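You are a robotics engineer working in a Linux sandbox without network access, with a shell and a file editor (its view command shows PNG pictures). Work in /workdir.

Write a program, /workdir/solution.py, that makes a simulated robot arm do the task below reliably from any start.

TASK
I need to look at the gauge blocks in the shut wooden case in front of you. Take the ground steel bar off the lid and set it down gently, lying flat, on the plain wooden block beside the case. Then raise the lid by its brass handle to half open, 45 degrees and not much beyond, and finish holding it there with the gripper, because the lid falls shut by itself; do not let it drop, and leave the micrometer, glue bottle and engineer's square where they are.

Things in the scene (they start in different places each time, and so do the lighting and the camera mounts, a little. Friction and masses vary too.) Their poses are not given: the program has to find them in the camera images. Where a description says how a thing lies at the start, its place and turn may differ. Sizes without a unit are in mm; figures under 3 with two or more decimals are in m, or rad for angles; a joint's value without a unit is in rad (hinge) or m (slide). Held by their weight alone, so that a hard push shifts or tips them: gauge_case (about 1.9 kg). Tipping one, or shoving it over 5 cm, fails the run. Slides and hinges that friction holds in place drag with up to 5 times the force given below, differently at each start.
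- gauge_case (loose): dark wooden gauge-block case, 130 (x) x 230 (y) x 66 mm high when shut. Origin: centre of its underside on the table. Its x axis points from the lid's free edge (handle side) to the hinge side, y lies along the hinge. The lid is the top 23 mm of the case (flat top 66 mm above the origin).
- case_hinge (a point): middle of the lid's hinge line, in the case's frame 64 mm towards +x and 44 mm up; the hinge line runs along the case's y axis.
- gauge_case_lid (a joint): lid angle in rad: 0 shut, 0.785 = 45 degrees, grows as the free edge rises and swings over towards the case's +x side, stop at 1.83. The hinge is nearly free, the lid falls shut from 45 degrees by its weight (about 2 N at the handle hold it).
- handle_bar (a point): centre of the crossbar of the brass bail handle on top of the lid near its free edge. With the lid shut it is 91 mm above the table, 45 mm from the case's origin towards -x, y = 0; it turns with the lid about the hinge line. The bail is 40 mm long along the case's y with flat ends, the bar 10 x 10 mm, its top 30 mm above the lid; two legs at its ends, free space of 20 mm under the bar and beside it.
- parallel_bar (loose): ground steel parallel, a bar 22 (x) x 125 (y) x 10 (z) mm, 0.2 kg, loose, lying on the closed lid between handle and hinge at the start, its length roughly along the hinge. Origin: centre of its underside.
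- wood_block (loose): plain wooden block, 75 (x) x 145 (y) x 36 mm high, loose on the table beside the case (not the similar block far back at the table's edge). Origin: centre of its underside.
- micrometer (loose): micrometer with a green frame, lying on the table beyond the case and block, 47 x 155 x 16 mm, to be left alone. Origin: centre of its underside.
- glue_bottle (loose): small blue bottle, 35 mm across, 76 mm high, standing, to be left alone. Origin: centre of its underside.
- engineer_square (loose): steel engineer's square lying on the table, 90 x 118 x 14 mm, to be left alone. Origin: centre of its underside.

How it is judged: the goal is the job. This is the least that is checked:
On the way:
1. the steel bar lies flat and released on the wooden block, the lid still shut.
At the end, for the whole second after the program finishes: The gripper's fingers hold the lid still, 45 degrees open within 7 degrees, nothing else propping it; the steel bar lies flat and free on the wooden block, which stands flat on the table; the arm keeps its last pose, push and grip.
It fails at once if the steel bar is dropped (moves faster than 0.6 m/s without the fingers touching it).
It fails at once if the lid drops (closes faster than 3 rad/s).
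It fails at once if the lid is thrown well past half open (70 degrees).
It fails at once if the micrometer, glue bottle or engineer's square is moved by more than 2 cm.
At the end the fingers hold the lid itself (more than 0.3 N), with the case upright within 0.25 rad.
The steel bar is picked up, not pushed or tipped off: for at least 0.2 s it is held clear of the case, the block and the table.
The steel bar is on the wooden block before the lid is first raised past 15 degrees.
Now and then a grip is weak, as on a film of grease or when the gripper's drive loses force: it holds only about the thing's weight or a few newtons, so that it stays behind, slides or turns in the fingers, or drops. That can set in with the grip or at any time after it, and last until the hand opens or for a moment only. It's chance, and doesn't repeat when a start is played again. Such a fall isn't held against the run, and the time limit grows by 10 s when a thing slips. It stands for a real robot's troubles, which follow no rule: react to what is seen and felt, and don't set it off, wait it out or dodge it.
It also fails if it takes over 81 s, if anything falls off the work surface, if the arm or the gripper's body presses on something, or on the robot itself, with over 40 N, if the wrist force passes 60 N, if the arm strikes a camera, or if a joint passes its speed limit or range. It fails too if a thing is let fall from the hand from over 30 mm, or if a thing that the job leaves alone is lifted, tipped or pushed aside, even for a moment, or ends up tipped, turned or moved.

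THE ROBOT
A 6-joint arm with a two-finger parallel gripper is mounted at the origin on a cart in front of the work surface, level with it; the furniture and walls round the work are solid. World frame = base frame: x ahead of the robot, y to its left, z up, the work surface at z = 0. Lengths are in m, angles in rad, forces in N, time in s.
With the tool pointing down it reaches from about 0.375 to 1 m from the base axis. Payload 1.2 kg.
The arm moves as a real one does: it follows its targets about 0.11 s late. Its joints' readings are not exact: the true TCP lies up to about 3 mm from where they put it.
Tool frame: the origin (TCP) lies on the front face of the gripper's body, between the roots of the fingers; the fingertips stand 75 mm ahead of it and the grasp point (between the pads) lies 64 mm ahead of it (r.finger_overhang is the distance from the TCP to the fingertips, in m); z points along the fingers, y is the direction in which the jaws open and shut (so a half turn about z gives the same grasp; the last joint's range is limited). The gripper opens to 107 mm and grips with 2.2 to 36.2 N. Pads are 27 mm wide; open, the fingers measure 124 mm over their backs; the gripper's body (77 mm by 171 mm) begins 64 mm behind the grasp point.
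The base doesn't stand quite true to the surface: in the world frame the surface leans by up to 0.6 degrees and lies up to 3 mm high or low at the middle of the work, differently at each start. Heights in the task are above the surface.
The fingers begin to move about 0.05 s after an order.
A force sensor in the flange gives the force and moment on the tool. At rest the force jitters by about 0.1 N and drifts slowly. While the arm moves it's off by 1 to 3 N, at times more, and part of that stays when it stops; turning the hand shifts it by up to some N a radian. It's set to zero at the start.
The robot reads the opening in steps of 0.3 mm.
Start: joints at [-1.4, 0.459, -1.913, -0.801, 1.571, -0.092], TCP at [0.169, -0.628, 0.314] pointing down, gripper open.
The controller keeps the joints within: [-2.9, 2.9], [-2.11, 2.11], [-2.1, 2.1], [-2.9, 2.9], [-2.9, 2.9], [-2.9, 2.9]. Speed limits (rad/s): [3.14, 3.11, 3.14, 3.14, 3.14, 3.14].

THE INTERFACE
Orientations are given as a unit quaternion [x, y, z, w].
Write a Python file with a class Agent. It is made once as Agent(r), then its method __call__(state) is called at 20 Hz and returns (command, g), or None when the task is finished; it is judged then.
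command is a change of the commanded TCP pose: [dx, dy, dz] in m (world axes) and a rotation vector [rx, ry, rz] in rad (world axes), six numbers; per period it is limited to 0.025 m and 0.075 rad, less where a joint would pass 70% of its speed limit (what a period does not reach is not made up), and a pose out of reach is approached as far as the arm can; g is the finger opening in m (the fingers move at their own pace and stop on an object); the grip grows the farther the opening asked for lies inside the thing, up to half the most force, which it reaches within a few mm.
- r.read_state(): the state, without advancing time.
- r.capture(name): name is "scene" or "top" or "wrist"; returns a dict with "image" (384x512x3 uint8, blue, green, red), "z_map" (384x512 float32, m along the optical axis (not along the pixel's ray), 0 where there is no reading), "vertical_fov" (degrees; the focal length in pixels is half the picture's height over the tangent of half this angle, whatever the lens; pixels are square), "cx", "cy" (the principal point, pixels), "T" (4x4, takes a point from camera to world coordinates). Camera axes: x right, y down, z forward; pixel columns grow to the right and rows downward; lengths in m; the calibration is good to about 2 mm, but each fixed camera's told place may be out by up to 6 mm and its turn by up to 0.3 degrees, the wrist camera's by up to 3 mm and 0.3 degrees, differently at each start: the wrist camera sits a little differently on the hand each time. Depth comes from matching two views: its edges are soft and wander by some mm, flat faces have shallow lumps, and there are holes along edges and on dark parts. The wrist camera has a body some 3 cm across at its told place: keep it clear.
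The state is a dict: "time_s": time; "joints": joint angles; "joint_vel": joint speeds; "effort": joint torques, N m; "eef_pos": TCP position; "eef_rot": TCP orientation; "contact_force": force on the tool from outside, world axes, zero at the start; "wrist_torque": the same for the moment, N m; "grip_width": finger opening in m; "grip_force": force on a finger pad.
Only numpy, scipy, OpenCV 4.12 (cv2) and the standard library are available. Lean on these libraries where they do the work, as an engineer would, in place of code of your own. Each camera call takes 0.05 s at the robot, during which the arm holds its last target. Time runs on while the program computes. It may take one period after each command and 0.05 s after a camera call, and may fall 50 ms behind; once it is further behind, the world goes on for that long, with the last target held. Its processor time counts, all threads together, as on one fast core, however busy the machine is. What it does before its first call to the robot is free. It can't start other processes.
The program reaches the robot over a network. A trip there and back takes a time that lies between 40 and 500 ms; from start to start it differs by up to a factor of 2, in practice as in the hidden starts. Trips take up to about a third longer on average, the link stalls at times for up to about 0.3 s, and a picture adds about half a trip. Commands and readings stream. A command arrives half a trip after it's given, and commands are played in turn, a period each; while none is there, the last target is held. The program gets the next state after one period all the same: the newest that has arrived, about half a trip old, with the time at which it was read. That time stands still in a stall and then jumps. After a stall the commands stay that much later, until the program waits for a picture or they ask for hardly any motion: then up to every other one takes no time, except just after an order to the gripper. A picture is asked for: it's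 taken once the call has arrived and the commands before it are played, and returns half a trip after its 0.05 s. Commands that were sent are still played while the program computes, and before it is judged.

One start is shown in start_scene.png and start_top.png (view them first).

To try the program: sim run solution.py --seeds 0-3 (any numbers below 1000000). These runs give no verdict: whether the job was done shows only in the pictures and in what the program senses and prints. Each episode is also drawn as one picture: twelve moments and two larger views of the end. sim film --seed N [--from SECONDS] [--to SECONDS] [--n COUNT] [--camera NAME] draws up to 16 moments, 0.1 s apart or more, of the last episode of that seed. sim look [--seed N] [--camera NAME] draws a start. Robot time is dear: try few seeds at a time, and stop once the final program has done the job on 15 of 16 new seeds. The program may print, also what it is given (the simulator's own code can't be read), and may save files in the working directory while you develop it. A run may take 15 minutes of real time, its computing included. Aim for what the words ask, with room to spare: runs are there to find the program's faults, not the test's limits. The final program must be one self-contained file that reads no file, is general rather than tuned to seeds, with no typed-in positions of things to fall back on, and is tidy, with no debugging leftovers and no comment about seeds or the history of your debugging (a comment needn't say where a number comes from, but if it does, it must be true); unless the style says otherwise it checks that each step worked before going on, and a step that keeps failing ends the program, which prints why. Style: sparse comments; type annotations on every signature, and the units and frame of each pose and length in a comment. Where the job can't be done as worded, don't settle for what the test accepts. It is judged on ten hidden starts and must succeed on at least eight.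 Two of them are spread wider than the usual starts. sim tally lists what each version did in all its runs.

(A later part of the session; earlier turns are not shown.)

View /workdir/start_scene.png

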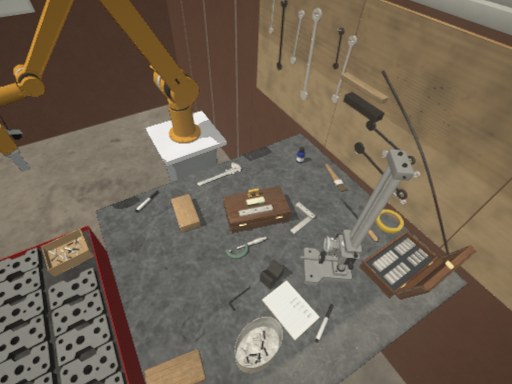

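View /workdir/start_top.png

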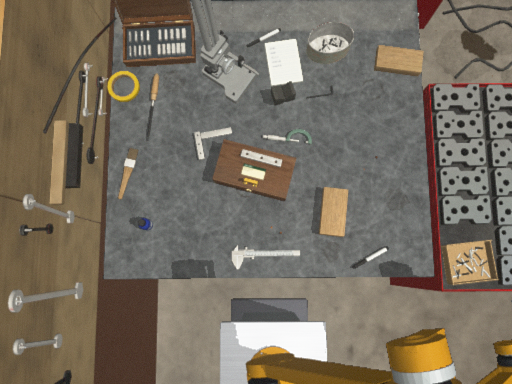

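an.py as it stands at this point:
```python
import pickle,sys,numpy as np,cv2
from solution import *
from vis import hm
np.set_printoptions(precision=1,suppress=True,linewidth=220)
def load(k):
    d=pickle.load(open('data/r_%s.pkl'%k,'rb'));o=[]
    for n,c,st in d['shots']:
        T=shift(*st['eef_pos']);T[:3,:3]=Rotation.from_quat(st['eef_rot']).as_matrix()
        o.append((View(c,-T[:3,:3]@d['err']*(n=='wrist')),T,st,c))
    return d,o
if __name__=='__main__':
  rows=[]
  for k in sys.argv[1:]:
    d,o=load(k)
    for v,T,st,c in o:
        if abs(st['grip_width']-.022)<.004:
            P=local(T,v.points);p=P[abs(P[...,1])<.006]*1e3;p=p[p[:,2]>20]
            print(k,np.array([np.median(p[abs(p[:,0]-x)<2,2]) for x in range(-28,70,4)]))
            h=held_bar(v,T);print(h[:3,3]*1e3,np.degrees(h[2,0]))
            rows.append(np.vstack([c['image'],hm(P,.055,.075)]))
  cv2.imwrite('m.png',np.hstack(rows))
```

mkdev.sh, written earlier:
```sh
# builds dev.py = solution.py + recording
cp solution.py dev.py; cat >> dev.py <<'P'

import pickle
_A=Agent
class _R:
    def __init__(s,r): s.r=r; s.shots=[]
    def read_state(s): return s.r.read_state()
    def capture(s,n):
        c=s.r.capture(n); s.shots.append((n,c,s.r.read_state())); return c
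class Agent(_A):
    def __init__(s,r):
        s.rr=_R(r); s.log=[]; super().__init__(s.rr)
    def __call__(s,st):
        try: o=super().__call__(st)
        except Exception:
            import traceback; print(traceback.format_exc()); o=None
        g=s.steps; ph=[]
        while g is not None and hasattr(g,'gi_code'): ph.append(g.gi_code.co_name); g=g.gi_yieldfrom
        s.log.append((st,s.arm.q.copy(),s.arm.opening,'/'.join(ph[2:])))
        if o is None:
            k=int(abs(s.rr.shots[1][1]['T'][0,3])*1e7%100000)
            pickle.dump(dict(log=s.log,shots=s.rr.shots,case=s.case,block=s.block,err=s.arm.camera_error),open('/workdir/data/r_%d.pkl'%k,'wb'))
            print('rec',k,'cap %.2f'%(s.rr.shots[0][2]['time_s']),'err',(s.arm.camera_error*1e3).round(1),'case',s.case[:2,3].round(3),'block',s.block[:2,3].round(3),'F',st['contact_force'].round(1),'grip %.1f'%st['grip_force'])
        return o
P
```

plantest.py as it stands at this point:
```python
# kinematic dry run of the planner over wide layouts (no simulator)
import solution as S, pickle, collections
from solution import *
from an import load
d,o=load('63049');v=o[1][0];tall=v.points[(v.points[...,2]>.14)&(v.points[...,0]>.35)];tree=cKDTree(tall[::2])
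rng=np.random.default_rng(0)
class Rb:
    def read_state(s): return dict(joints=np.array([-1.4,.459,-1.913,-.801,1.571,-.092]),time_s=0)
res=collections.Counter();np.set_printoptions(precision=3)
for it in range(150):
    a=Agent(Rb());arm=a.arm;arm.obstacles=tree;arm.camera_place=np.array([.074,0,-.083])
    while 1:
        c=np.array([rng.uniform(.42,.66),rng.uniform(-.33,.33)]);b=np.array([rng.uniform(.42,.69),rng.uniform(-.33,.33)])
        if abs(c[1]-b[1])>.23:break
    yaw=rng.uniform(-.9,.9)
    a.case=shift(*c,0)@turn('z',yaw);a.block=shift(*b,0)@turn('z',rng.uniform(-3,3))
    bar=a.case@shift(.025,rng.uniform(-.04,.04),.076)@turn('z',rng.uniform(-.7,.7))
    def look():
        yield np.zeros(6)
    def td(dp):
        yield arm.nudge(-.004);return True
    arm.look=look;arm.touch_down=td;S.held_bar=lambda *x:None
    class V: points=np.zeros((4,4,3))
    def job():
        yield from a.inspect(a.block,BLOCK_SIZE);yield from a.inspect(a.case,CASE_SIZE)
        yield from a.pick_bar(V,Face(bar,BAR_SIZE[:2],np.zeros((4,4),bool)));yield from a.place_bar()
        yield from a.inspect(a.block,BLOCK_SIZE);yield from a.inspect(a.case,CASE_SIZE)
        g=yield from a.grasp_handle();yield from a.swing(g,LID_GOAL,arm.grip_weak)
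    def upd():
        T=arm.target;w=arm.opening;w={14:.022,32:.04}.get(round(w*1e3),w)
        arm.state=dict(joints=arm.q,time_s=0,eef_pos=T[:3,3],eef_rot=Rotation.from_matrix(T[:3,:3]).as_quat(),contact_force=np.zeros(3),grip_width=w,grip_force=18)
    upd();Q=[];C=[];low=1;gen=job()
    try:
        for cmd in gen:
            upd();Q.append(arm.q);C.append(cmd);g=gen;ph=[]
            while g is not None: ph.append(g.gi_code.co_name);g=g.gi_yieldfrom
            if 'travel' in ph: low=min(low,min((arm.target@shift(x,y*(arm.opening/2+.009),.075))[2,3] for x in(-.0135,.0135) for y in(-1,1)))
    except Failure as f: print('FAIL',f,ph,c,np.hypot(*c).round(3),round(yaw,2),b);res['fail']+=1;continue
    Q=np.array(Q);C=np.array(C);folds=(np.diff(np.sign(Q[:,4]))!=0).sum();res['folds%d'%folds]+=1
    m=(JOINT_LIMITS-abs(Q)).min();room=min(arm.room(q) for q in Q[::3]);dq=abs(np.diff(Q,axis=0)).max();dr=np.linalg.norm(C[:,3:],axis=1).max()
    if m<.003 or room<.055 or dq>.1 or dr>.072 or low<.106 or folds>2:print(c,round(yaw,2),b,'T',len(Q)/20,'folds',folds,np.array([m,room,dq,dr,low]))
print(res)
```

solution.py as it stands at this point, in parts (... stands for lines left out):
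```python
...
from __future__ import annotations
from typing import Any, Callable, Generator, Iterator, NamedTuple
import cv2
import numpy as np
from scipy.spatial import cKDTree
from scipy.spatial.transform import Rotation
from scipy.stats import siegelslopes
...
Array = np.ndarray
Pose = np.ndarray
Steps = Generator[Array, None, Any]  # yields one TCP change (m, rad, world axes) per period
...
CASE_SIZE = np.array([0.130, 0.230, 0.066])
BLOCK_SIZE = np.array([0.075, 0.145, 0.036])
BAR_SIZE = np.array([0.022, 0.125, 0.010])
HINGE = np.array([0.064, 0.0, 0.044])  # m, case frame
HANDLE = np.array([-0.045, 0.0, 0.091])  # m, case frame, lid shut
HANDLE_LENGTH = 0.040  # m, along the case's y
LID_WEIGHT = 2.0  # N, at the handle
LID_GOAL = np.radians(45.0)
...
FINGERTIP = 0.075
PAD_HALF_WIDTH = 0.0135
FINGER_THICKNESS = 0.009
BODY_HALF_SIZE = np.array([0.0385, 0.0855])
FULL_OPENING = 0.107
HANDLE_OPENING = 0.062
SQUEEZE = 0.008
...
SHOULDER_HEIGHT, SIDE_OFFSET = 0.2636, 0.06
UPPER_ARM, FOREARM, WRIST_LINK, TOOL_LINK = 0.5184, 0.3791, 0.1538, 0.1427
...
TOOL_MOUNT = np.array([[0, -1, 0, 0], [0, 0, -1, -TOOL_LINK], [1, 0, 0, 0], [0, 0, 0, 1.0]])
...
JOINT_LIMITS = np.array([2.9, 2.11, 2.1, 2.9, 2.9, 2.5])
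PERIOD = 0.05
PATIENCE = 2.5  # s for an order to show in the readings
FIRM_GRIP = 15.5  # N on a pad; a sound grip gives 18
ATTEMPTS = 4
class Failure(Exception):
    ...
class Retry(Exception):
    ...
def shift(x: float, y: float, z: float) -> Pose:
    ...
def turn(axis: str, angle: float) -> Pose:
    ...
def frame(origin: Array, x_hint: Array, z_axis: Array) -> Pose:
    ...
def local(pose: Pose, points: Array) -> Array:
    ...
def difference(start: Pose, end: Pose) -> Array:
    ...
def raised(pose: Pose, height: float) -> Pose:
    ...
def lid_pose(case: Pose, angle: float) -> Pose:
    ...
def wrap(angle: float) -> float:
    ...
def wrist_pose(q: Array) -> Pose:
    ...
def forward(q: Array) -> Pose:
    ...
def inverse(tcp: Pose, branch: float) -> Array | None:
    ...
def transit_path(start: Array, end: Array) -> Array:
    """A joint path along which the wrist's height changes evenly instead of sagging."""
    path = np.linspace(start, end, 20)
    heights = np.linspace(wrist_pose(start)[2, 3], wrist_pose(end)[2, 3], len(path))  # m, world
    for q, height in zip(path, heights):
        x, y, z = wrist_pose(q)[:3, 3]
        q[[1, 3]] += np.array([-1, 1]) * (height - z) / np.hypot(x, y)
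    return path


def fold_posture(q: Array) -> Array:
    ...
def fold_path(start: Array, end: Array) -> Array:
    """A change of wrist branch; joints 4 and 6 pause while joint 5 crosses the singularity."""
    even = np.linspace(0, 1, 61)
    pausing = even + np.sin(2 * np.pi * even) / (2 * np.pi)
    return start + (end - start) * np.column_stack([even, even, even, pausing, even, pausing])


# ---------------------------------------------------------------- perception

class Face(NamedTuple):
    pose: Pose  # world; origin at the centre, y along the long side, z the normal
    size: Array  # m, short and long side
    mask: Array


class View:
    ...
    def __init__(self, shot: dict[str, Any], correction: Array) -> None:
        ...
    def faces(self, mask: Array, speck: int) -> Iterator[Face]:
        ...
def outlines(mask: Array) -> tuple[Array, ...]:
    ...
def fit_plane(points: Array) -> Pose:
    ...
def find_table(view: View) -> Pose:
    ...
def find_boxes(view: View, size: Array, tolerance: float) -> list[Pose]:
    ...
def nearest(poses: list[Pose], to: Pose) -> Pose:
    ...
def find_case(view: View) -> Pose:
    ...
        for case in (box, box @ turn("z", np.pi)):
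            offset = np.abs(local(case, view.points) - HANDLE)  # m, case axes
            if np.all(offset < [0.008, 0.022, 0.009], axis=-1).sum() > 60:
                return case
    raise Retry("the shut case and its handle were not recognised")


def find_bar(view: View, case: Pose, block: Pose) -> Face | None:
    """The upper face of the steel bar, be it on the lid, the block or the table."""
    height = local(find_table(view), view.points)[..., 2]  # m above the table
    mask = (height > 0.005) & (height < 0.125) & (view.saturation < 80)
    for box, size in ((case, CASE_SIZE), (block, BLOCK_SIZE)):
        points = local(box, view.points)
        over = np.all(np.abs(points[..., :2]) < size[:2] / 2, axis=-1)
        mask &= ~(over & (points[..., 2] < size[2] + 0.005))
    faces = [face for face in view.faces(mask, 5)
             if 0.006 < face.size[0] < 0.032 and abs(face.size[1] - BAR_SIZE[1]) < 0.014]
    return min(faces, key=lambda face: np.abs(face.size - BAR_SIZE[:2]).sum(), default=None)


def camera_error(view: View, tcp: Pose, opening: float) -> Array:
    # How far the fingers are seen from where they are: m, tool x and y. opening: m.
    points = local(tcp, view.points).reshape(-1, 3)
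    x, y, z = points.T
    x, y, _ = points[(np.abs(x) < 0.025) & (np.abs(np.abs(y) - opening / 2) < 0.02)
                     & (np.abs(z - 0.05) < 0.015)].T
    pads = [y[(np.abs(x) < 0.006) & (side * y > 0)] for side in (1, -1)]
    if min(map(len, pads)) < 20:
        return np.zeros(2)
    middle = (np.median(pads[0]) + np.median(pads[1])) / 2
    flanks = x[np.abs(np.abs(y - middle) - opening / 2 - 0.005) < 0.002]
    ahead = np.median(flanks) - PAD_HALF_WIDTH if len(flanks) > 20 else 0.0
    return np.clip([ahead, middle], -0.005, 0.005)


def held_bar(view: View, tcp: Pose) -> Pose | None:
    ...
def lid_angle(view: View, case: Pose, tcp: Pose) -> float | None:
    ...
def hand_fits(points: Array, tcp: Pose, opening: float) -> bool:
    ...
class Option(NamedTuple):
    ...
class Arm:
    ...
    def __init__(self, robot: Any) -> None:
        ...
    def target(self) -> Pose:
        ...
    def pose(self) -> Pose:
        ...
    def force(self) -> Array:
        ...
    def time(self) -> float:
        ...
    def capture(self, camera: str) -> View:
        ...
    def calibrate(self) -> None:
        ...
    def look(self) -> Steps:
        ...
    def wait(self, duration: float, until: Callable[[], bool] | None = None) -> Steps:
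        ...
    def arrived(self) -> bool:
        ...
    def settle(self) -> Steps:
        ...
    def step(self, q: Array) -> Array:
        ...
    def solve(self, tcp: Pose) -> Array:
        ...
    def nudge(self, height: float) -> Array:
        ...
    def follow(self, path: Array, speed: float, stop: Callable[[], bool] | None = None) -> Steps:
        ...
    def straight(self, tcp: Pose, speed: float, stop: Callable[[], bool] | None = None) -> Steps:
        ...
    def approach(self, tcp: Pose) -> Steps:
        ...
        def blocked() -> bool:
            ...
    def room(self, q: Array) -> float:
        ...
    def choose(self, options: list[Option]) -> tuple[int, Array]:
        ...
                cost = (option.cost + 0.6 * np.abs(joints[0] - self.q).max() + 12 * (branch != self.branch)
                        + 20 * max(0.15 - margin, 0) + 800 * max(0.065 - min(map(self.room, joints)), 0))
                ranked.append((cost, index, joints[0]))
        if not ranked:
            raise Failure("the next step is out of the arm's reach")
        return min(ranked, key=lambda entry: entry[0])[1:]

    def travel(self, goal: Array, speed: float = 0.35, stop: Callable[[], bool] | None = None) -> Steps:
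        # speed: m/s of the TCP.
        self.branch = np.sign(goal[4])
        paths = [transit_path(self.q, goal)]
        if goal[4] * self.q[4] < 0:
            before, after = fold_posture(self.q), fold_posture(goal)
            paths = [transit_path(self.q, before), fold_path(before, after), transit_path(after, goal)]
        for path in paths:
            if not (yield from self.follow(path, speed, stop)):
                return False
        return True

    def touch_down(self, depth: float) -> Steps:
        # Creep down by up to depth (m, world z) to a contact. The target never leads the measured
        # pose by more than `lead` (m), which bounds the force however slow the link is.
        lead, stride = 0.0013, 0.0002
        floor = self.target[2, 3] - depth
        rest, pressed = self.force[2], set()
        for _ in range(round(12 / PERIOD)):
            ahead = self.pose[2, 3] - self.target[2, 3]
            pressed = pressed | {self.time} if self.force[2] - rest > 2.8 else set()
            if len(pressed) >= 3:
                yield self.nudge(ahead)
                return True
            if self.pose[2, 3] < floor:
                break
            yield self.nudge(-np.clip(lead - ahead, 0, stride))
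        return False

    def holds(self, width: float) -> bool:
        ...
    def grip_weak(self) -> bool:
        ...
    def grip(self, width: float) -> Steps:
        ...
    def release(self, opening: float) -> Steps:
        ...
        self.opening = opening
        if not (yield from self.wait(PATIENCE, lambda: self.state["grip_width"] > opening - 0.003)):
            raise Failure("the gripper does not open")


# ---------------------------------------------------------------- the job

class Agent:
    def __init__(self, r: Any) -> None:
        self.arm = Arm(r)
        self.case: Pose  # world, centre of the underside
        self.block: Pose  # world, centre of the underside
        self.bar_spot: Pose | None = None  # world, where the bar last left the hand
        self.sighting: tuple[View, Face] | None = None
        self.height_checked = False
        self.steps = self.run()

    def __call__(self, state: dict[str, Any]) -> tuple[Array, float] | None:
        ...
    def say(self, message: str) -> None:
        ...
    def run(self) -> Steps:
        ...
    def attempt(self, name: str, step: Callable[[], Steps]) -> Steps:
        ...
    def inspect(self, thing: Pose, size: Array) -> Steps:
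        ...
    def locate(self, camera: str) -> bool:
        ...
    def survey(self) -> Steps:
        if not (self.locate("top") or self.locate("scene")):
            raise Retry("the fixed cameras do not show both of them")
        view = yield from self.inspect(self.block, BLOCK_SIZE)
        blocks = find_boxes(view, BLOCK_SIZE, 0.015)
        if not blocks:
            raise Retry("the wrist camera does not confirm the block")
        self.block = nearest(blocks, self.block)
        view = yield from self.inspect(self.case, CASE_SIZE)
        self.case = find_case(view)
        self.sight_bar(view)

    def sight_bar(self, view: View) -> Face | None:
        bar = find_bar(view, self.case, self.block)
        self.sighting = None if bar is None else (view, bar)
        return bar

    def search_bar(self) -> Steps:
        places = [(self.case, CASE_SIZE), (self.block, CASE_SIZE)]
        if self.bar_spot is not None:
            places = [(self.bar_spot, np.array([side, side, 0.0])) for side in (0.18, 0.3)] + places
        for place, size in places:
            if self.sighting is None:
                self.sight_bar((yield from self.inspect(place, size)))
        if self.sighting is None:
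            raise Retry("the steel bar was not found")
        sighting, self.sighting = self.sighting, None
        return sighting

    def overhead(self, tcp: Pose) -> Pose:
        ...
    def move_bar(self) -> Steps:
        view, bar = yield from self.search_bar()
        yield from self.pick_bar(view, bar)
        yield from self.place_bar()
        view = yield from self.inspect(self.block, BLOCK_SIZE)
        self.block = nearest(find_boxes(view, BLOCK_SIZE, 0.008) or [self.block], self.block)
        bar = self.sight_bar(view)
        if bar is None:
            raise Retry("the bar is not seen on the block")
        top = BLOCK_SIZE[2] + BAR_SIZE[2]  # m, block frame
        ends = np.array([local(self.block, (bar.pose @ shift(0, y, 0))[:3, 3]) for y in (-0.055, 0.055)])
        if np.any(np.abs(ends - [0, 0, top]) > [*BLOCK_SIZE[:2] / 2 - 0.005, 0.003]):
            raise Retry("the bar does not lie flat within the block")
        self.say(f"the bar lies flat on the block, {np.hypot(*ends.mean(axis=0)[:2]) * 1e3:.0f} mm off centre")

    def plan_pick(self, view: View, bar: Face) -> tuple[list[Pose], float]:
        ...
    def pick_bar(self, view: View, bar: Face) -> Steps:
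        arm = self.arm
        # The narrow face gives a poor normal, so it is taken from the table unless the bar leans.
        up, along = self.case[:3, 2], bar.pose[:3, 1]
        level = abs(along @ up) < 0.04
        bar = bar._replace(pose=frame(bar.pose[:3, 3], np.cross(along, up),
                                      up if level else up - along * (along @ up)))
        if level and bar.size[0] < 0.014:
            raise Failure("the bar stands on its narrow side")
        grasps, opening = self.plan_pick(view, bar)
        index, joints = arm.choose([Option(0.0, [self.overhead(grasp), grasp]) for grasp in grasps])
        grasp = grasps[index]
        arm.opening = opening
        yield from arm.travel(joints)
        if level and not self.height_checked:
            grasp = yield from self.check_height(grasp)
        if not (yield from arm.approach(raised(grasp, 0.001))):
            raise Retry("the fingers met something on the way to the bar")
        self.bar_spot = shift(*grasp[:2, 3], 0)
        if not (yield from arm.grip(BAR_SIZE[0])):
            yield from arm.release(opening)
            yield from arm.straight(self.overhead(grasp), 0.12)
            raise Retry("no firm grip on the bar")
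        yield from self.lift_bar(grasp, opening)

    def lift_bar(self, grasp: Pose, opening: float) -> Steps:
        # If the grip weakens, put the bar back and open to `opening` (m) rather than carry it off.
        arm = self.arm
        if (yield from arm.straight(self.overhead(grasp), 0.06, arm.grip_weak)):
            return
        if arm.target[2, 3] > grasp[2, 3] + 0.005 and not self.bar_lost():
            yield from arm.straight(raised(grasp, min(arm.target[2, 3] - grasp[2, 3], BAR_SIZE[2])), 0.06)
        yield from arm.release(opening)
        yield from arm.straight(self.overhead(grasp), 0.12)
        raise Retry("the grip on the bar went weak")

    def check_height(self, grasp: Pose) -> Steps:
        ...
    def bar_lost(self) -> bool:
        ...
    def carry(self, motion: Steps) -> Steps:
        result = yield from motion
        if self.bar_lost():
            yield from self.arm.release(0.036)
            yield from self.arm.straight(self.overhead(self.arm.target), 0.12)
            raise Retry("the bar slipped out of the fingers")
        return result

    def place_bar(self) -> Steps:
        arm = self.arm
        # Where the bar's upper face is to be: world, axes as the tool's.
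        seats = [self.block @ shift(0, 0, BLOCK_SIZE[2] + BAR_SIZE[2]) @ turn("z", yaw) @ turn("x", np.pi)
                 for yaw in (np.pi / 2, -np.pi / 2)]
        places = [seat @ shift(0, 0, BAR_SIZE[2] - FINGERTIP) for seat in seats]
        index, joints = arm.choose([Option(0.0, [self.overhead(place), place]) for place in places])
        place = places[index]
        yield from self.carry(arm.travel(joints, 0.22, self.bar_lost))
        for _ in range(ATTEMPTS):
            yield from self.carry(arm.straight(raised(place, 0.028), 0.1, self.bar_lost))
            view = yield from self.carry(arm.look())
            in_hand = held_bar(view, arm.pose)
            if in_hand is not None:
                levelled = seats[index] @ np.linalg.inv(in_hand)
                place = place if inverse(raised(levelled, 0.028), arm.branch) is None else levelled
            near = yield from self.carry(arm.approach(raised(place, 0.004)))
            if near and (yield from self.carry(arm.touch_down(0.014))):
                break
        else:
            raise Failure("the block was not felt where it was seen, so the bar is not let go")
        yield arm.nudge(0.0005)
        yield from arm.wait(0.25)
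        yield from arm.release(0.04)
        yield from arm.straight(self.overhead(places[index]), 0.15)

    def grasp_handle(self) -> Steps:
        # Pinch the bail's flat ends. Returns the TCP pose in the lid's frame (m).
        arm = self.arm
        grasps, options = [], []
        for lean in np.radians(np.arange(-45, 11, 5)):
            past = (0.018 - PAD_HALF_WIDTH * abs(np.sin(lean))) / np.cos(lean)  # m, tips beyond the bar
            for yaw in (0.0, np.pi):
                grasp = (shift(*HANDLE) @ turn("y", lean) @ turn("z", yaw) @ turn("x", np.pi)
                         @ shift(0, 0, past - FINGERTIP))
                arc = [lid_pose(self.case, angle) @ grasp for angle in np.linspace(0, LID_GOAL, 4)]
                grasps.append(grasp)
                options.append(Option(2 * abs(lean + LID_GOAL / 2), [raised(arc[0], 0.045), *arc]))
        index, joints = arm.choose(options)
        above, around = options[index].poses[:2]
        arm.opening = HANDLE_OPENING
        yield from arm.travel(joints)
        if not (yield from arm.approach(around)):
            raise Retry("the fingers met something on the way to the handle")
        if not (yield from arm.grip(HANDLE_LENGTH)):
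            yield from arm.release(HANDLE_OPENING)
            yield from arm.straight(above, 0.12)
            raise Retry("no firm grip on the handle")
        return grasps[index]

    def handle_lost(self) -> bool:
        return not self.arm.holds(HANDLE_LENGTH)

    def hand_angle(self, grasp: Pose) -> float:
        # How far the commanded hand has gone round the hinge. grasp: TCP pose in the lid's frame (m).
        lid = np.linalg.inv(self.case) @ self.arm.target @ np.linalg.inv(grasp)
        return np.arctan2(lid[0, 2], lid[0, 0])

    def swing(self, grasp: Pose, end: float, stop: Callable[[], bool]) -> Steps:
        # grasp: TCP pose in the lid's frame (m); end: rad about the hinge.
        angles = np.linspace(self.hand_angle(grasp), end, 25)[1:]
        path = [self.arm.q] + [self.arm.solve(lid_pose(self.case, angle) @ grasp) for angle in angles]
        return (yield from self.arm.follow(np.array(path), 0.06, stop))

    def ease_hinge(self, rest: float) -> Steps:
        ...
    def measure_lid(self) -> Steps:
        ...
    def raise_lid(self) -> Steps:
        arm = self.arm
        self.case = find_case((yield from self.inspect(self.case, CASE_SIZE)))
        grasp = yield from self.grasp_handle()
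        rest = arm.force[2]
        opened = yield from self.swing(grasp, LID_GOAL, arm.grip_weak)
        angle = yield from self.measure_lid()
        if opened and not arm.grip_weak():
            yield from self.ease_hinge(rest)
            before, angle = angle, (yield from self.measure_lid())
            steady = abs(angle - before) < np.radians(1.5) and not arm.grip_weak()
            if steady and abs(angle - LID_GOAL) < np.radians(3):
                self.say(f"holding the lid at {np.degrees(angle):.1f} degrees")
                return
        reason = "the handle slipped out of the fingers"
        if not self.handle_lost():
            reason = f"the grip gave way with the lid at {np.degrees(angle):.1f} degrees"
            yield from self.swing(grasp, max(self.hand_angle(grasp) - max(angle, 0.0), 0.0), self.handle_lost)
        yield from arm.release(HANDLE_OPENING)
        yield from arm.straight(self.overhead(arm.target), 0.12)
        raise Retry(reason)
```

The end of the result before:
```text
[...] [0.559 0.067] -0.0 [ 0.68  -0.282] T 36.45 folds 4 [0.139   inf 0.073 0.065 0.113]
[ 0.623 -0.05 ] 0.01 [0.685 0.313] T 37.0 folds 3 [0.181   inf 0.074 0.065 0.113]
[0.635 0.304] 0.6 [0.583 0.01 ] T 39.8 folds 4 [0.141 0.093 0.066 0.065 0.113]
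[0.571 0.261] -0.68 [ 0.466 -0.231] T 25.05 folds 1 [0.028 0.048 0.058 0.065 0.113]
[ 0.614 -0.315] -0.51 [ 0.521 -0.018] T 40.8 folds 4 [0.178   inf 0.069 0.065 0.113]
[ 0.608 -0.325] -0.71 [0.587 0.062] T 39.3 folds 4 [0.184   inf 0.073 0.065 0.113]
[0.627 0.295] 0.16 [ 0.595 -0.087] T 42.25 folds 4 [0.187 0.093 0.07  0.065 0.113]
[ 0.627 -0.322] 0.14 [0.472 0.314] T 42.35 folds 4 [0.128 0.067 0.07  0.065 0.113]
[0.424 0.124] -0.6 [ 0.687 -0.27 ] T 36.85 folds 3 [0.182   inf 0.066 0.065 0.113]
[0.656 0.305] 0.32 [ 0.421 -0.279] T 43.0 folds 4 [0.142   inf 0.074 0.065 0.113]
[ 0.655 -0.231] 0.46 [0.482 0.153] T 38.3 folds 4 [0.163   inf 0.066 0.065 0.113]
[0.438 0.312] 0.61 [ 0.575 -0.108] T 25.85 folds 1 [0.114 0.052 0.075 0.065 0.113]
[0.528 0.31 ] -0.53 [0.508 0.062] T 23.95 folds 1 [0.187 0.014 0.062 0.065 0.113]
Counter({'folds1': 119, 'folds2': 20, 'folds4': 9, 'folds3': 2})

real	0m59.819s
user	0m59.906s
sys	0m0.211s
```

```bash
cd /workdir; cat > ed.py <<'E'
s=open('solution.py').read()
def rep(a,b):
    global s
    assert s.count(a)==1,a
    s=s.replace(a,b)
def span(a,b,new):
    global s
    i=s.index(a);j=s.index(b,i) if b else len(s)
    s=s[:i]+new+s[j:]
def save(): open('solution.py','w').write(s)
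E
python3 - <<'E'
from ed import *
rep('''# ---------------------------------------------------------------- perception
''','''def route(start: Array, goal: Array) -> list[Array]:
    if start[4] * goal[4] > 0:
        return [transit_path(start, goal)]
    before, after = fold_posture(start), fold_posture(goal)
    return [transit_path(start, before), fold_path(before, after), transit_path(after, goal)]


# ---------------------------------------------------------------- perception
''')
span("        paths = [transit_path(self.q, goal)]","            if not (yield from self.follow(path, speed, stop))","        for path in self.clear_route(goal):\n")
rep("    def travel(self",'''    def clear_route(self, goal: Array) -> list[Array]:
        """The direct route or, if that passes near furniture, one by way of the middle of the bench."""
        direct = route(self.q, goal)
        if len(direct) > 1:
            return direct
        wanted = min(0.065, self.room(self.q), self.room(goal)) - 0.003  # m
        bow = np.sin(np.linspace(0, np.pi, len(direct[0])))[:, None] * [np.sign(goal[0]), 0, 0, 0, 0, 0]
        paths = [direct[0] - swerve * bow for swerve in (0.0, 0.06, 0.12, 0.2)]
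        return [max(paths, key=lambda path: min(wanted, *map(self.room, path)))]

    def travel(self''')
rep("one by way of the middle of the bench","one bowed towards the bench's middle")
span("        if arm.target[2, 3] > grasp[2, 3] + 0.005 and","        yield from arm.release(opening)\n        yield from arm.straight(self.overhead(grasp), 0.12)\n        raise Retry(\"the grip on",'''        height = arm.target[2, 3] - grasp[2, 3]  # m, world z
        if height > 0.003 and not self.bar_lost():
            if (yield from arm.approach(raised(grasp, min(height, BAR_SIZE[2])))) and not self.bar_lost():
                yield from arm.touch_down(0.012)
''')
save()
E
python3 plantest.py | grep -v 'folds [34]'; sh mkdev.sh; cp dev.py inj.py; cat >> inj.py <<'E'
_B=Agent
class Agent(_B):
    n1=n2=0
    def __call__(s,st):
        o=super().__call__(st);ph=s.log[-1][3]
        if o is None:return o
        if s.n1 or ('place_bar/carry/travel' in ph and np.linalg.norm((s.arm.target-s.case)[:2,3])>.19):
            s.n1+=1
            if s.n1<5:return o[0],.025
        if 'swing' in ph or s.n2:
            s.n2+=1
            if 7<s.n2<22:return o[0],.042
        return o
E
sim run inj.py --seeds 4,7,9
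```

```text
[0.571 0.261] -0.68 [ 0.466 -0.231] T 25.05 folds 1 [0.028 0.048 0.058 0.065 0.113]
[0.438 0.312] 0.61 [ 0.575 -0.108] T 25.85 folds 1 [0.114 0.052 0.075 0.065 0.113]
[0.528 0.31 ] -0.53 [0.508 0.062] T 23.95 folds 1 [0.187 0.014 0.062 0.065 0.113]
Counter({'folds1': 119, 'folds2': 20, 'folds4': 9, 'folds3': 2})
seed 4: ran (31.28 s, 0.18 s of it while the program computed)
  peaks (forces smoothed over 0.04 s; joint_speed as a share of its limit): {'wrist_N': 7.52, 'joint_speed': 0.47}
  printed:
    [20.4 s] moving the bar: the bar slipped out of the fingers
    [29.8 s] stopped: the bar stands on its narrow side
    rec 64416 cap 0.25 err [ 0.2 -0.7  2.6] case [0.491 0.169] block [ 0.481 -0.195] F [3.2 3.6 0. ] grip 0.0
seed 7: ran (49.31 s, 0.29 s of it while the program computed)
  peaks (forces smoothed over 0.04 s; joint_speed as a share of its limit): {'wrist_N': 7.34, 'joint_speed': 0.46}
  printed:
    [23.1 s] moving the bar: the bar slipped out of the fingers
    [31.6 s] moving the bar: the steel bar was not found
    [39.5 s] moving the bar: the steel bar was not found
    [47.8 s] moving the bar: the steel bar was not found
    [47.8 s] stopped: moving the bar failed 4 times, last because the steel bar was not found
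    rec 1443 cap 0.26 err [-0.3 -1.6 -1.1] case [ 0.508 -0.142] block [0.611 0.164] F [-1.2 -2.5 -0.3] grip 0.0
seed 9: ran (57.0 s, 0.35 s of it while the program computed)
  peaks (forces smoothed over 0.04 s; joint_speed as a share of its limit): {'wrist_N': 8.16, 'joint_speed': 0.48}
  printed:
    [22.9 s] moving the bar: the bar slipped out of the fingers
    [38.8 s] the bar lies flat on the block, 2 mm off centre
    [46.0 s] raising the lid: the grip gave way with the lid at -0.3 degrees
    [55.6 s] holding the lid at 44.7 degrees
    rec 98778 cap 0.24 err [-0.4  0.4 -0.8] case [ 0.532 -0.068] block [0.582 0.217] F [-2.8  1.  -1.7] grip 18.1
seed 4 drawn, picture: /workdir/pics/film_17_4.png
seed 7 drawn, picture: /workdir/pics/film_17_7.png
seed 9 drawn, picture: /workdir/pics/film_17_9.png
3 run
```

```bash
cd /workdir; cat > an3.py <<'E'
from an import *
rows=[]
for k,idx in (('64416',(4,5,6,7)),('1443',(4,5,6,7)),('98778',(4,5,6,7))):
    d,o=load(k);r=[]
    for i in idx:
        v,T,st,c=o[min(i,len(o)-1)];im=c['image'].copy();f=find_bar(v,d['case'],d['block'])
        if f: cv2.drawContours(im,outlines(f.mask.astype(np.uint8)),-1,(0,0,255),1);print(k,i,f.size*1e3,f.pose[:3,3]*1e3)
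        r.append(im)
    rows.append(np.hstack(r))
cv2.imwrite('m.png',np.vstack(rows))
E
python3 an3.py; sed -i "s/    if m<.003 or room<.055/    if room<.055:print(Q[np.argmin([arm.room(q) for q in Q])],np.argmin([arm.room(q) for q in Q]),len(Q))\n    if m<.003 or room<.055/" plantest.py; python3 plantest.py | grep -v 'folds [34]'
```

View /workdir/m.png

```text
64416 7 [ 10.9 121.9] [ 342.8 -301.6   18.2]
98778 4 [ 21.6 124.1] [585.2 123.5   9.8]
98778 6 [ 20.9 122.7] [580.7 218.2  45.4]
[ 0.555  0.944 -1.261  2.32  -1.079  1.189] 424 501
[0.571 0.261] -0.68 [ 0.466 -0.231] T 25.05 folds 1 [0.028 0.048 0.058 0.065 0.113]
[ 0.561  0.947 -1.31   2.456 -1.571 -1.153] 209 517
[0.438 0.312] 0.61 [ 0.575 -0.108] T 25.85 folds 1 [0.114 0.052 0.075 0.065 0.113]
[ 0.656  0.935 -1.357  2.179 -1.033 -2.018] 439 479
[0.528 0.31 ] -0.53 [0.508 0.062] T 23.95 folds 1 [0.187 0.014 0.062 0.065 0.113]
Counter({'folds1': 119, 'folds2': 20, 'folds4': 9, 'folds3': 2})
```

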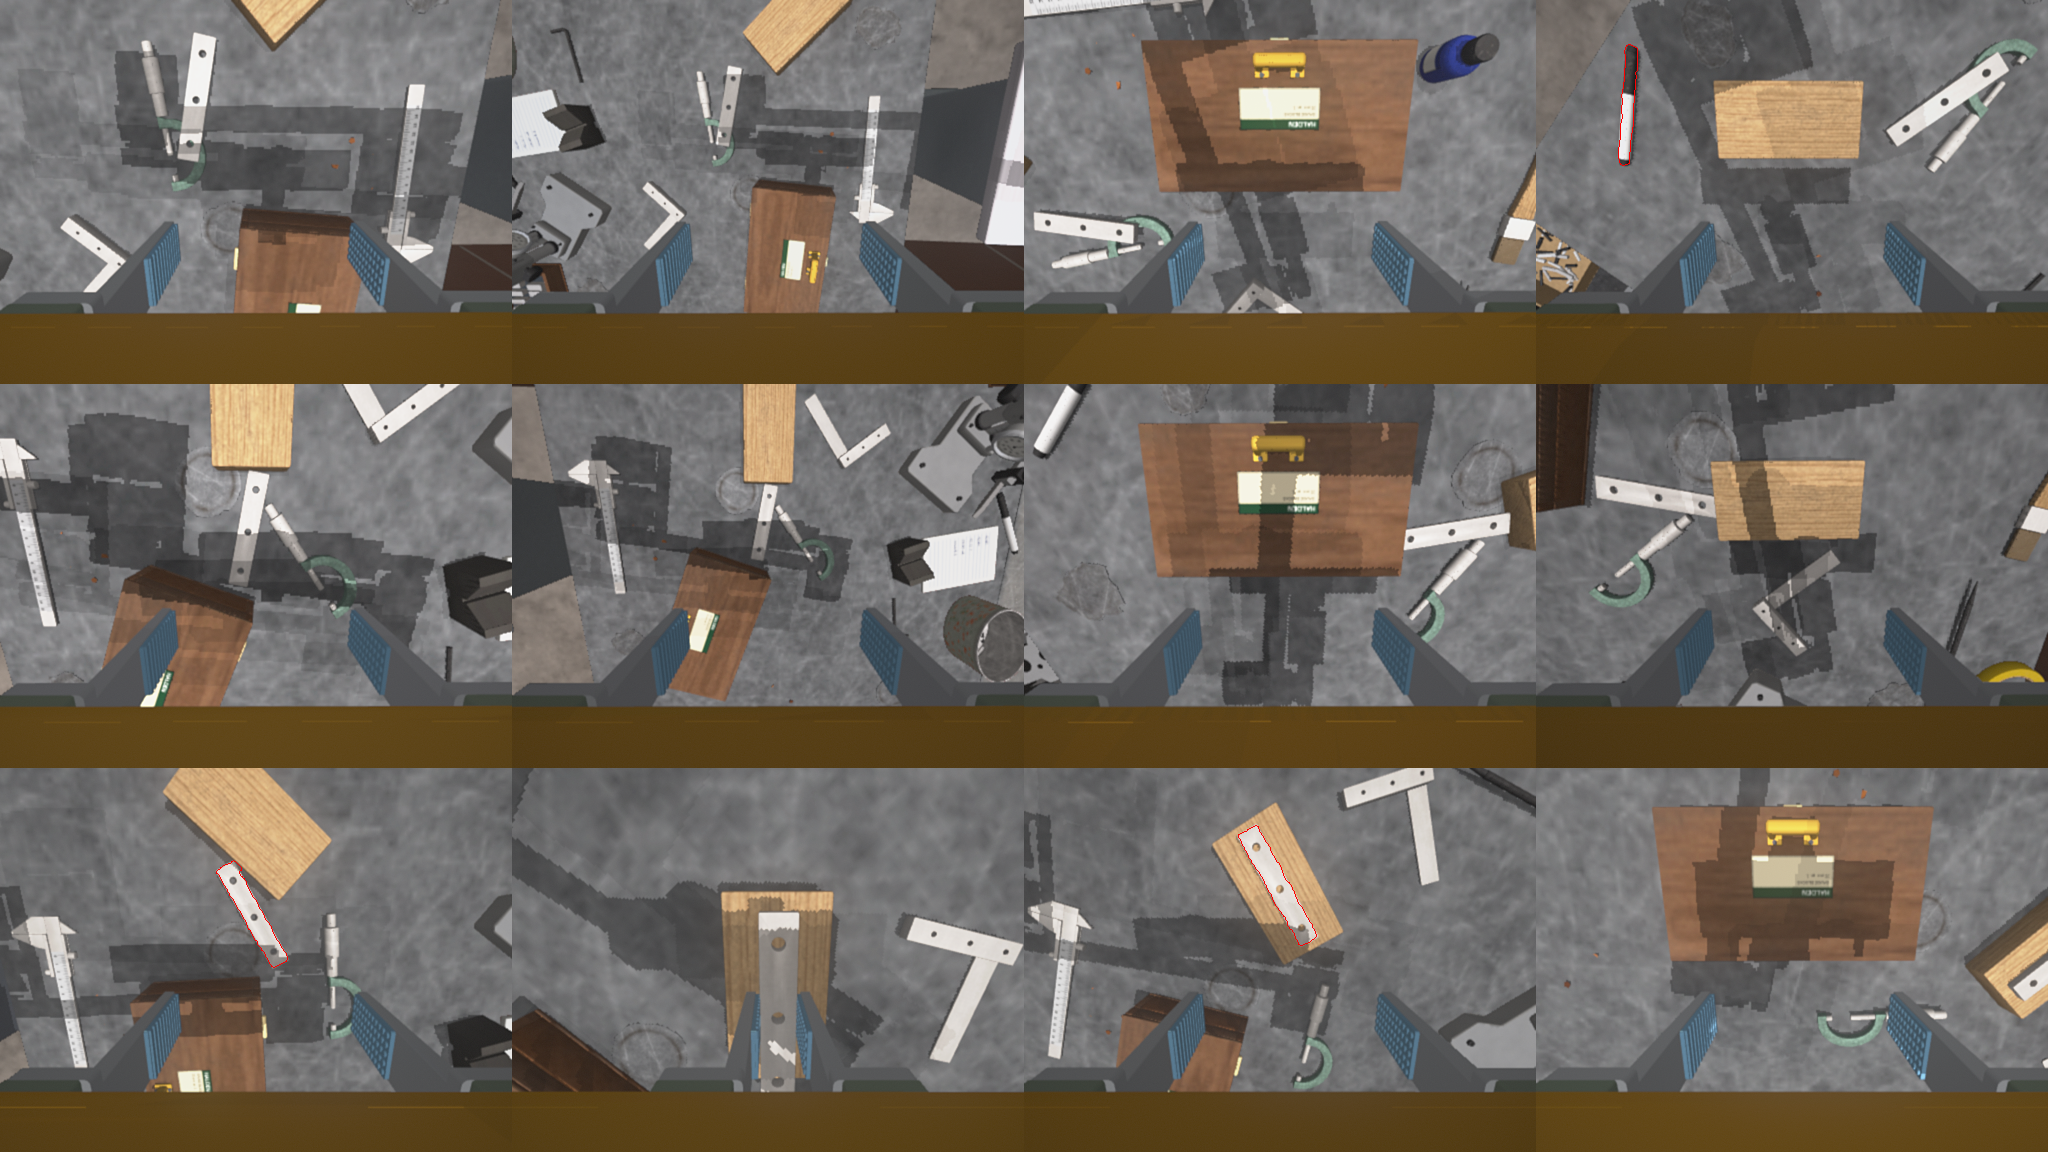

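```bash
cd /workdir; python3 - <<'E'
from ed import *
span("    faces = [face for face in view.faces(mask, 5)","def camera_error",'''    for guess in bar_guesses(view.points[mask], view.eye):
        across, along, _ = np.abs(np.moveaxis(local(guess, view.points), -1, 0))  # m
        core = view.points[mask & (across < 0.008) & (along < 0.055)]
        if len(core) < 100:
            continue
        coplanar = np.abs(local(fit_plane(core), view.points)[..., 2]) < 0.005
        for face in view.faces(mask & coplanar & (across < 0.015) & (along < 0.069), 7):
            if np.all(np.abs(face.size - BAR_SIZE[:2]) < [0.004, 0.01]):
                return face
    return None


def find_clutter(view: View, case: Pose, block: Pose) -> Array:
    # Points of the other things on the table: m, world x and y.
    points = view.points[::2, ::2]
    height = local(find_table(view), points)[..., 2]
    points = points[(height > 0.006) & (height < 0.1)]
    for box, size in ((case, CASE_SIZE), (block, BLOCK_SIZE)):
        points = points[np.any(np.abs(local(box, points)[:, :2]) > size[:2] / 2 + 0.015, axis=1)]
    return points[:, :2]


''')
rep("def find_bar(",'''def bar_guesses(points: Array, around: Array) -> Iterator[Pose]:
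    # Where the bar's outline best fits the points seen from above. points, around: m, world.
    cell, count = 0.002, 240  # m, cells a side
    corner = around[:2] - cell * count / 2
    edges = [start + cell * np.arange(count + 1) for start in corner]
    filled = (np.histogram2d(points[:, 0], points[:, 1], edges)[0] > 0).astype(np.float32)
    offsets = np.dstack([*np.mgrid[-38:39, -38:39] * cell, np.zeros((77, 77))])
    yaws = np.radians(np.arange(0, 180, 4))
    scores = []
    for yaw in yaws:
        outside = (np.abs(local(turn("z", yaw), offsets)) - BAR_SIZE / 2)[..., :2].max(axis=-1)
        body, rim = outside < 0, np.abs(outside - 0.005) < 0.003
        scores.append(cv2.filter2D(filled, -1, body / body.sum() - 0.6 * rim / rim.sum(),
                                   borderType=cv2.BORDER_CONSTANT))
    best, best_yaw = np.max(scores, axis=0), yaws[np.argmax(scores, axis=0)]
    for _ in range(3):
        i, j = np.unravel_index(best.argmax(), best.shape)
        yield shift(*(corner + cell * np.array([i + 0.5, j + 0.5])), 0) @ turn("z", best_yaw[i, j])
        cv2.circle(best, (int(j), int(i)), 12, -1.0, cv2.FILLED)


def find_bar(''')
rep('''        if level and bar.size[0] < 0.014:
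            raise Failure("the bar stands on its narrow side")
''','')
rep('"the steel bar was not found"','"the steel bar was not found lying on its broad side"')
span("    def clear_route(","    def touch_down",'''    def travel(self, goal: Array, speed: float = 0.35, stop: Callable[[], bool] | None = None,
               risk: Callable[[Array], float] | None = None) -> Steps:
        # speed: m/s of the TCP. risk, if given, rates joint paths and the least risky is taken.
        self.branch = np.sign(goal[4])
        paths = route(self.q, goal)
        if risk and len(paths) == 1:
            paths = [min(detours(paths[0]), key=risk)]
        for path in paths:
            if not (yield from self.follow(path, speed, stop)):
                return False
        return True

''')
rep("def route(",'''def detours(path: Array) -> Iterator[Array]:
    """The joint path itself, then versions of it bowed ever more towards the base."""
    yield path
    for depth in (0.04, 0.08, 0.12, 0.16):  # m, world x
        bows = depth * np.sin(np.linspace(0, np.pi, len(path)))
        bowed = [inverse(shift(-bow, 0, 0) @ forward(q), np.sign(q[4])) for q, bow in zip(path, bows)]
        if all(q is not None for q in bowed):
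            yield np.array(bowed)


def route(''')
rep("path = np.linspace(start, end, 20)","path = np.linspace(start, end, 30)")
rep("arm.travel(joints, 0.22, self.bar_lost)","arm.travel(joints, 0.22, self.bar_lost, self.carry_risk)")
rep("    def place_bar(",'''    def carry_risk(self, path: Array) -> float:
        """The length of the way, counted tenfold where the bar would hang over another thing."""
        bar = np.array([[(forward(q) @ shift(x, 0, 0))[:2, 3] for x in (-0.05, 0, 0.05)] for q in path])
        gap = self.clutter.query(bar, k=[8], distance_upper_bound=0.1)[0].min(axis=(1, 2))  # m
        return np.linalg.norm(np.diff(bar[:, 1], axis=0), axis=1) @ np.where(gap[1:] < 0.04, 10, 1)

    def place_bar(''')
rep("        self.bar_spot: Pose","        self.clutter: cKDTree  # m, world x and y\n        self.bar_spot: Pose")
span("        view = yield from self.inspect(self.block, BLOCK_SIZE)\n        blocks =","    def sight_bar",'''        block_view = yield from self.inspect(self.block, BLOCK_SIZE)
        blocks = find_boxes(block_view, BLOCK_SIZE, 0.015)
        if not blocks:
            raise Retry("the wrist camera does not confirm the block")
        self.block = nearest(blocks, self.block)
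        case_view = yield from self.inspect(self.case, CASE_SIZE)
        self.case = find_case(case_view)
        self.clutter = cKDTree(np.vstack([find_clutter(view, self.case, self.block)
                                          for view in (block_view, case_view)]))
        self.sight_bar(case_view)

''')
rep("class Agent:",'''class HandleGrasp(NamedTuple):
    """A pinch on the bail's flat ends, so that the jaws lie along the hinge."""
    case: Pose  # world
    lean: float  # rad about the case's y, lid shut
    yaw: float  # rad, 0 or a half turn
    pivot: float  # share of the lid's turn that the bail makes between the pads

    def tcp(self, angle: float) -> Pose:
        steepest = max(abs(self.lean), abs(self.lean - self.pivot * LID_GOAL))
        past = (0.018 - PAD_HALF_WIDTH * np.sin(steepest)) / np.cos(steepest)  # m, tips beyond the crossbar
        return (lid_pose(self.case, angle) @ shift(*HANDLE) @ turn("y", self.lean - self.pivot * angle)
                @ turn("z", self.yaw) @ turn("x", np.pi) @ shift(0, 0, past - FINGERTIP))

    def angle_at(self, tcp: Pose) -> float:
        angles = np.linspace(0, LID_GOAL, 181)
        return min(angles, key=lambda angle: np.linalg.norm((self.tcp(angle) - tcp)[:3, 3]))


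class Agent:''')
span("        # Pinch the bail's flat ends.","        index, joints = arm.choose(options)\n        above",'''        arm = self.arm
        grasps = [HandleGrasp(self.case, np.radians(lean), yaw, pivot / 45)
                  for pivot in (0, 15, 30, 45) for lean in range(pivot - 45, 11, 5) for yaw in (0.0, np.pi)]
        options = []
        for grasp in grasps:
            arc = [grasp.tcp(angle) for angle in np.linspace(0, LID_GOAL, 4)]
            cost = 2 * abs(grasp.lean + LID_GOAL / 2) + 3 * (grasp.pivot > 0) + 2 * grasp.pivot
            options.append(Option(cost, [raised(arc[0], 0.045), *arc]))
''')
span("    def hand_angle(","        return (yield from self.arm.follow(np.array(path), 0.06",'''    def swing(self, grasp: HandleGrasp, end: float, stop: Callable[[], bool]) -> Steps:
        angles = np.linspace(grasp.angle_at(self.arm.target), end, 25)[1:]
        path = [self.arm.q] + [self.arm.solve(grasp.tcp(angle)) for angle in angles]
''')
rep('''            yield from self.swing(grasp, max(self.hand_angle(grasp) - max(angle, 0.0), 0.0), self.handle_lost)
''','''            slipped = max(grasp.angle_at(arm.target) - max(angle, 0.0), 0.0)
            yield from self.swing(grasp, slipped, self.handle_lost)
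''')
save()
E
python3 an3.py; sed -i 's/arm.obstacles=tree;/arm.obstacles=tree;a.clutter=cKDTree(rng.normal([.62,0],.015,(100,2)));/' plantest.py; python3 plantest.py | grep -v 'folds [34]'
python3 - <<'E'
from an import *
import glob,time
for f in glob.glob('data/r_*'):
    d,o=load(f[7:-4]);r=[]
    for v,T,st,c in o[2:]:
        t=time.process_time();b=find_bar(v,d['case'],d['block']) if st['grip_width']>.1 else None
        r.append('-' if b is None else '%.0fx%.0f@%.0f'%(*b.size*1e3,b.pose[2,3]*1e3))
    print(f,r)
E
```

View /workdir/m.png

```text
64416 4 [ 20.4 121.7] [590.  -71.9  22.1]
64416 5 [ 20.2 121.5] [590.5 -72.3  22.7]
64416 6 [ 21.3 119. ] [591.7 -66.7  23.7]
64416 7 [ 20.8 122.4] [586.2 -73.8  20.3]
1443 4 [ 21.3 125.8] [603.5  26.5  12.8]
1443 5 [ 21.3 121.1] [603.9  27.1  13.5]
1443 7 [ 21.5 117.8] [605.2  24.3  13.4]
98778 4 [ 21.4 123.4] [585.3 123.2   9.8]
98778 6 [ 20.9 122.5] [580.7 218.2  45.4]
Counter({'folds1': 124, 'folds2': 10, 'folds4': 8, 'folds3': 8})
data/r_63049.pkl ['-', '21x122@77', '21x123@76', '-', '21x123@46', '-', '-', '-']
data/r_77891.pkl ['-', '21x121@77', '-', '20x124@46', '-', '-', '-']
data/r_98778.pkl ['-', '21x122@77', '21x123@10', '-', '21x123@45', '-', '-', '-', '-', '-']
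data/r_64416.pkl ['-', '21x123@80', '20x122@22', '20x121@23', '21x119@24', '21x122@20']
data/r_20160.pkl ['23x121@10', '22x124@81', '-', '21x124@50', '-', '-', '-']
data/r_75158.pkl ['-', '22x123@75', '21x124@74', '-', '21x125@45', '-', '-', '-']
data/r_1443.pkl ['-', '21x124@77', '21x126@13', '21x121@13', '-', '21x118@13', '21x126@13', '21x123@14', '-', '22x118@13', '21x125@13', '21x122@14', '-', '21x118@13']
data/r_61450.pkl ['-', '21x125@80', '-', '21x123@48', '-', '-', '-']
data/r_39362.pkl ['-', '21x123@79', '-', '21x123@51', '-', '-', '-']
data/r_93138.pkl ['-', '21x123@78', '-', '21x123@46', '-', '-', '-']
data/r_70605.pkl ['19x135@6', '21x120@80', '-', '20x122@48', '-', '-', '-']
data/r_52759.pkl ['-', '21x124@77', '-', '21x124@46', '-', '-', '-']
```

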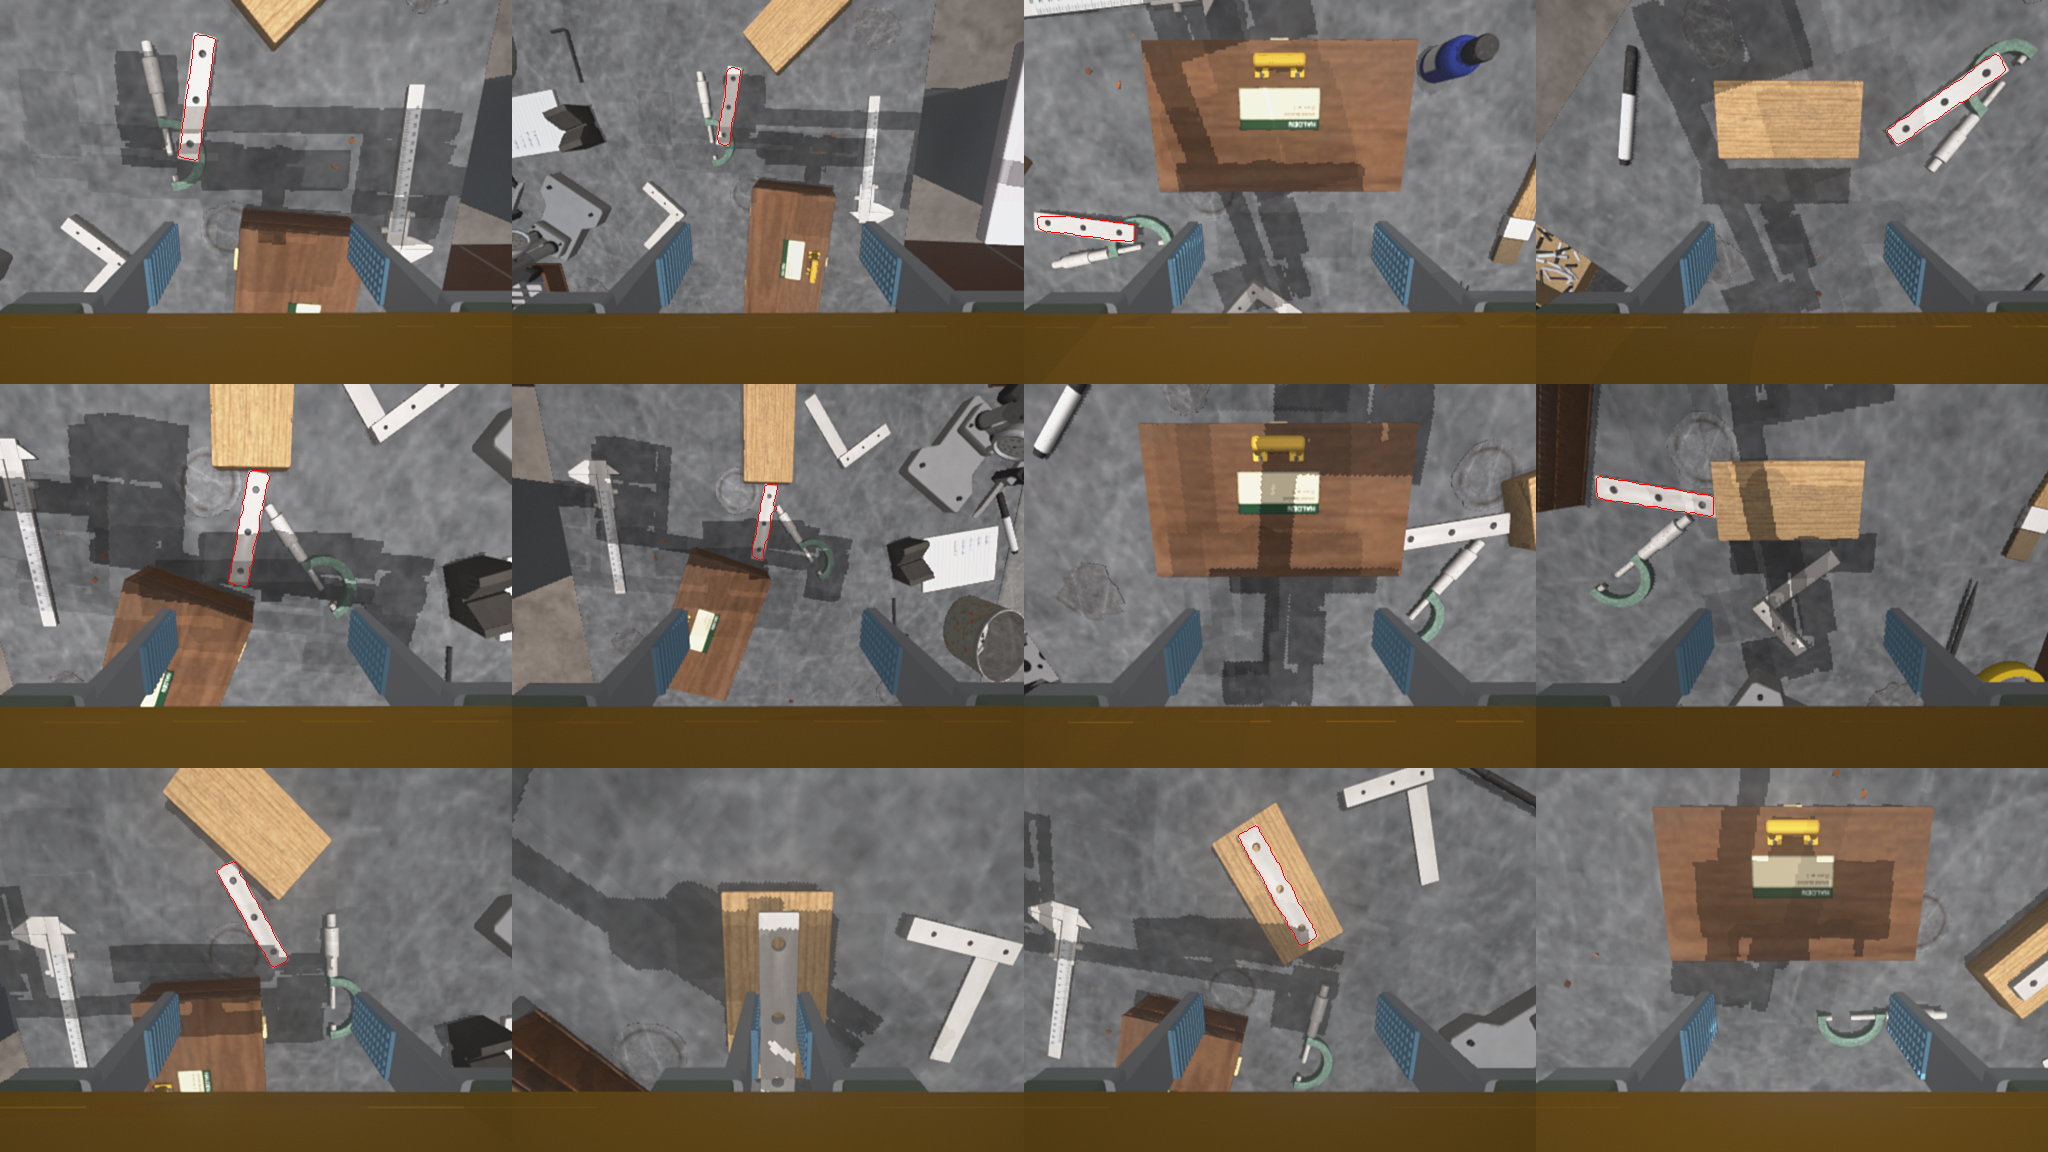

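```bash
cd /workdir; python3 - <<'E'
from an import *
r=[]
for k,i in(('20160',2),('70605',2),('98778',4),('1443',4)):
    d,o=load(k);v,T,st,c=o[i];f=find_bar(v,d['case'],d['block']);t=find_table(v)
    print(k,[round(local(t,(f.pose@shift(0,y,0))[:3,3])[2]*1e3,1) for y in(-.06,0,.06)])
    im=c['image'].copy();cv2.drawContours(im,outlines(f.mask.astype(np.uint8)),-1,(0,0,255),1);r.append(im)
cv2.imwrite('m.png',np.hstack(r[:2]))
E
```

View /workdir/m.png

```text
20160 [np.float64(6.2), np.float64(6.3), np.float64(6.4)]
70605 [np.float64(6.4), np.float64(6.3), np.float64(6.2)]
98778 [np.float64(9.9), np.float64(10.0), np.float64(10.0)]
1443 [np.float64(9.8), np.float64(9.9), np.float64(9.9)]
```

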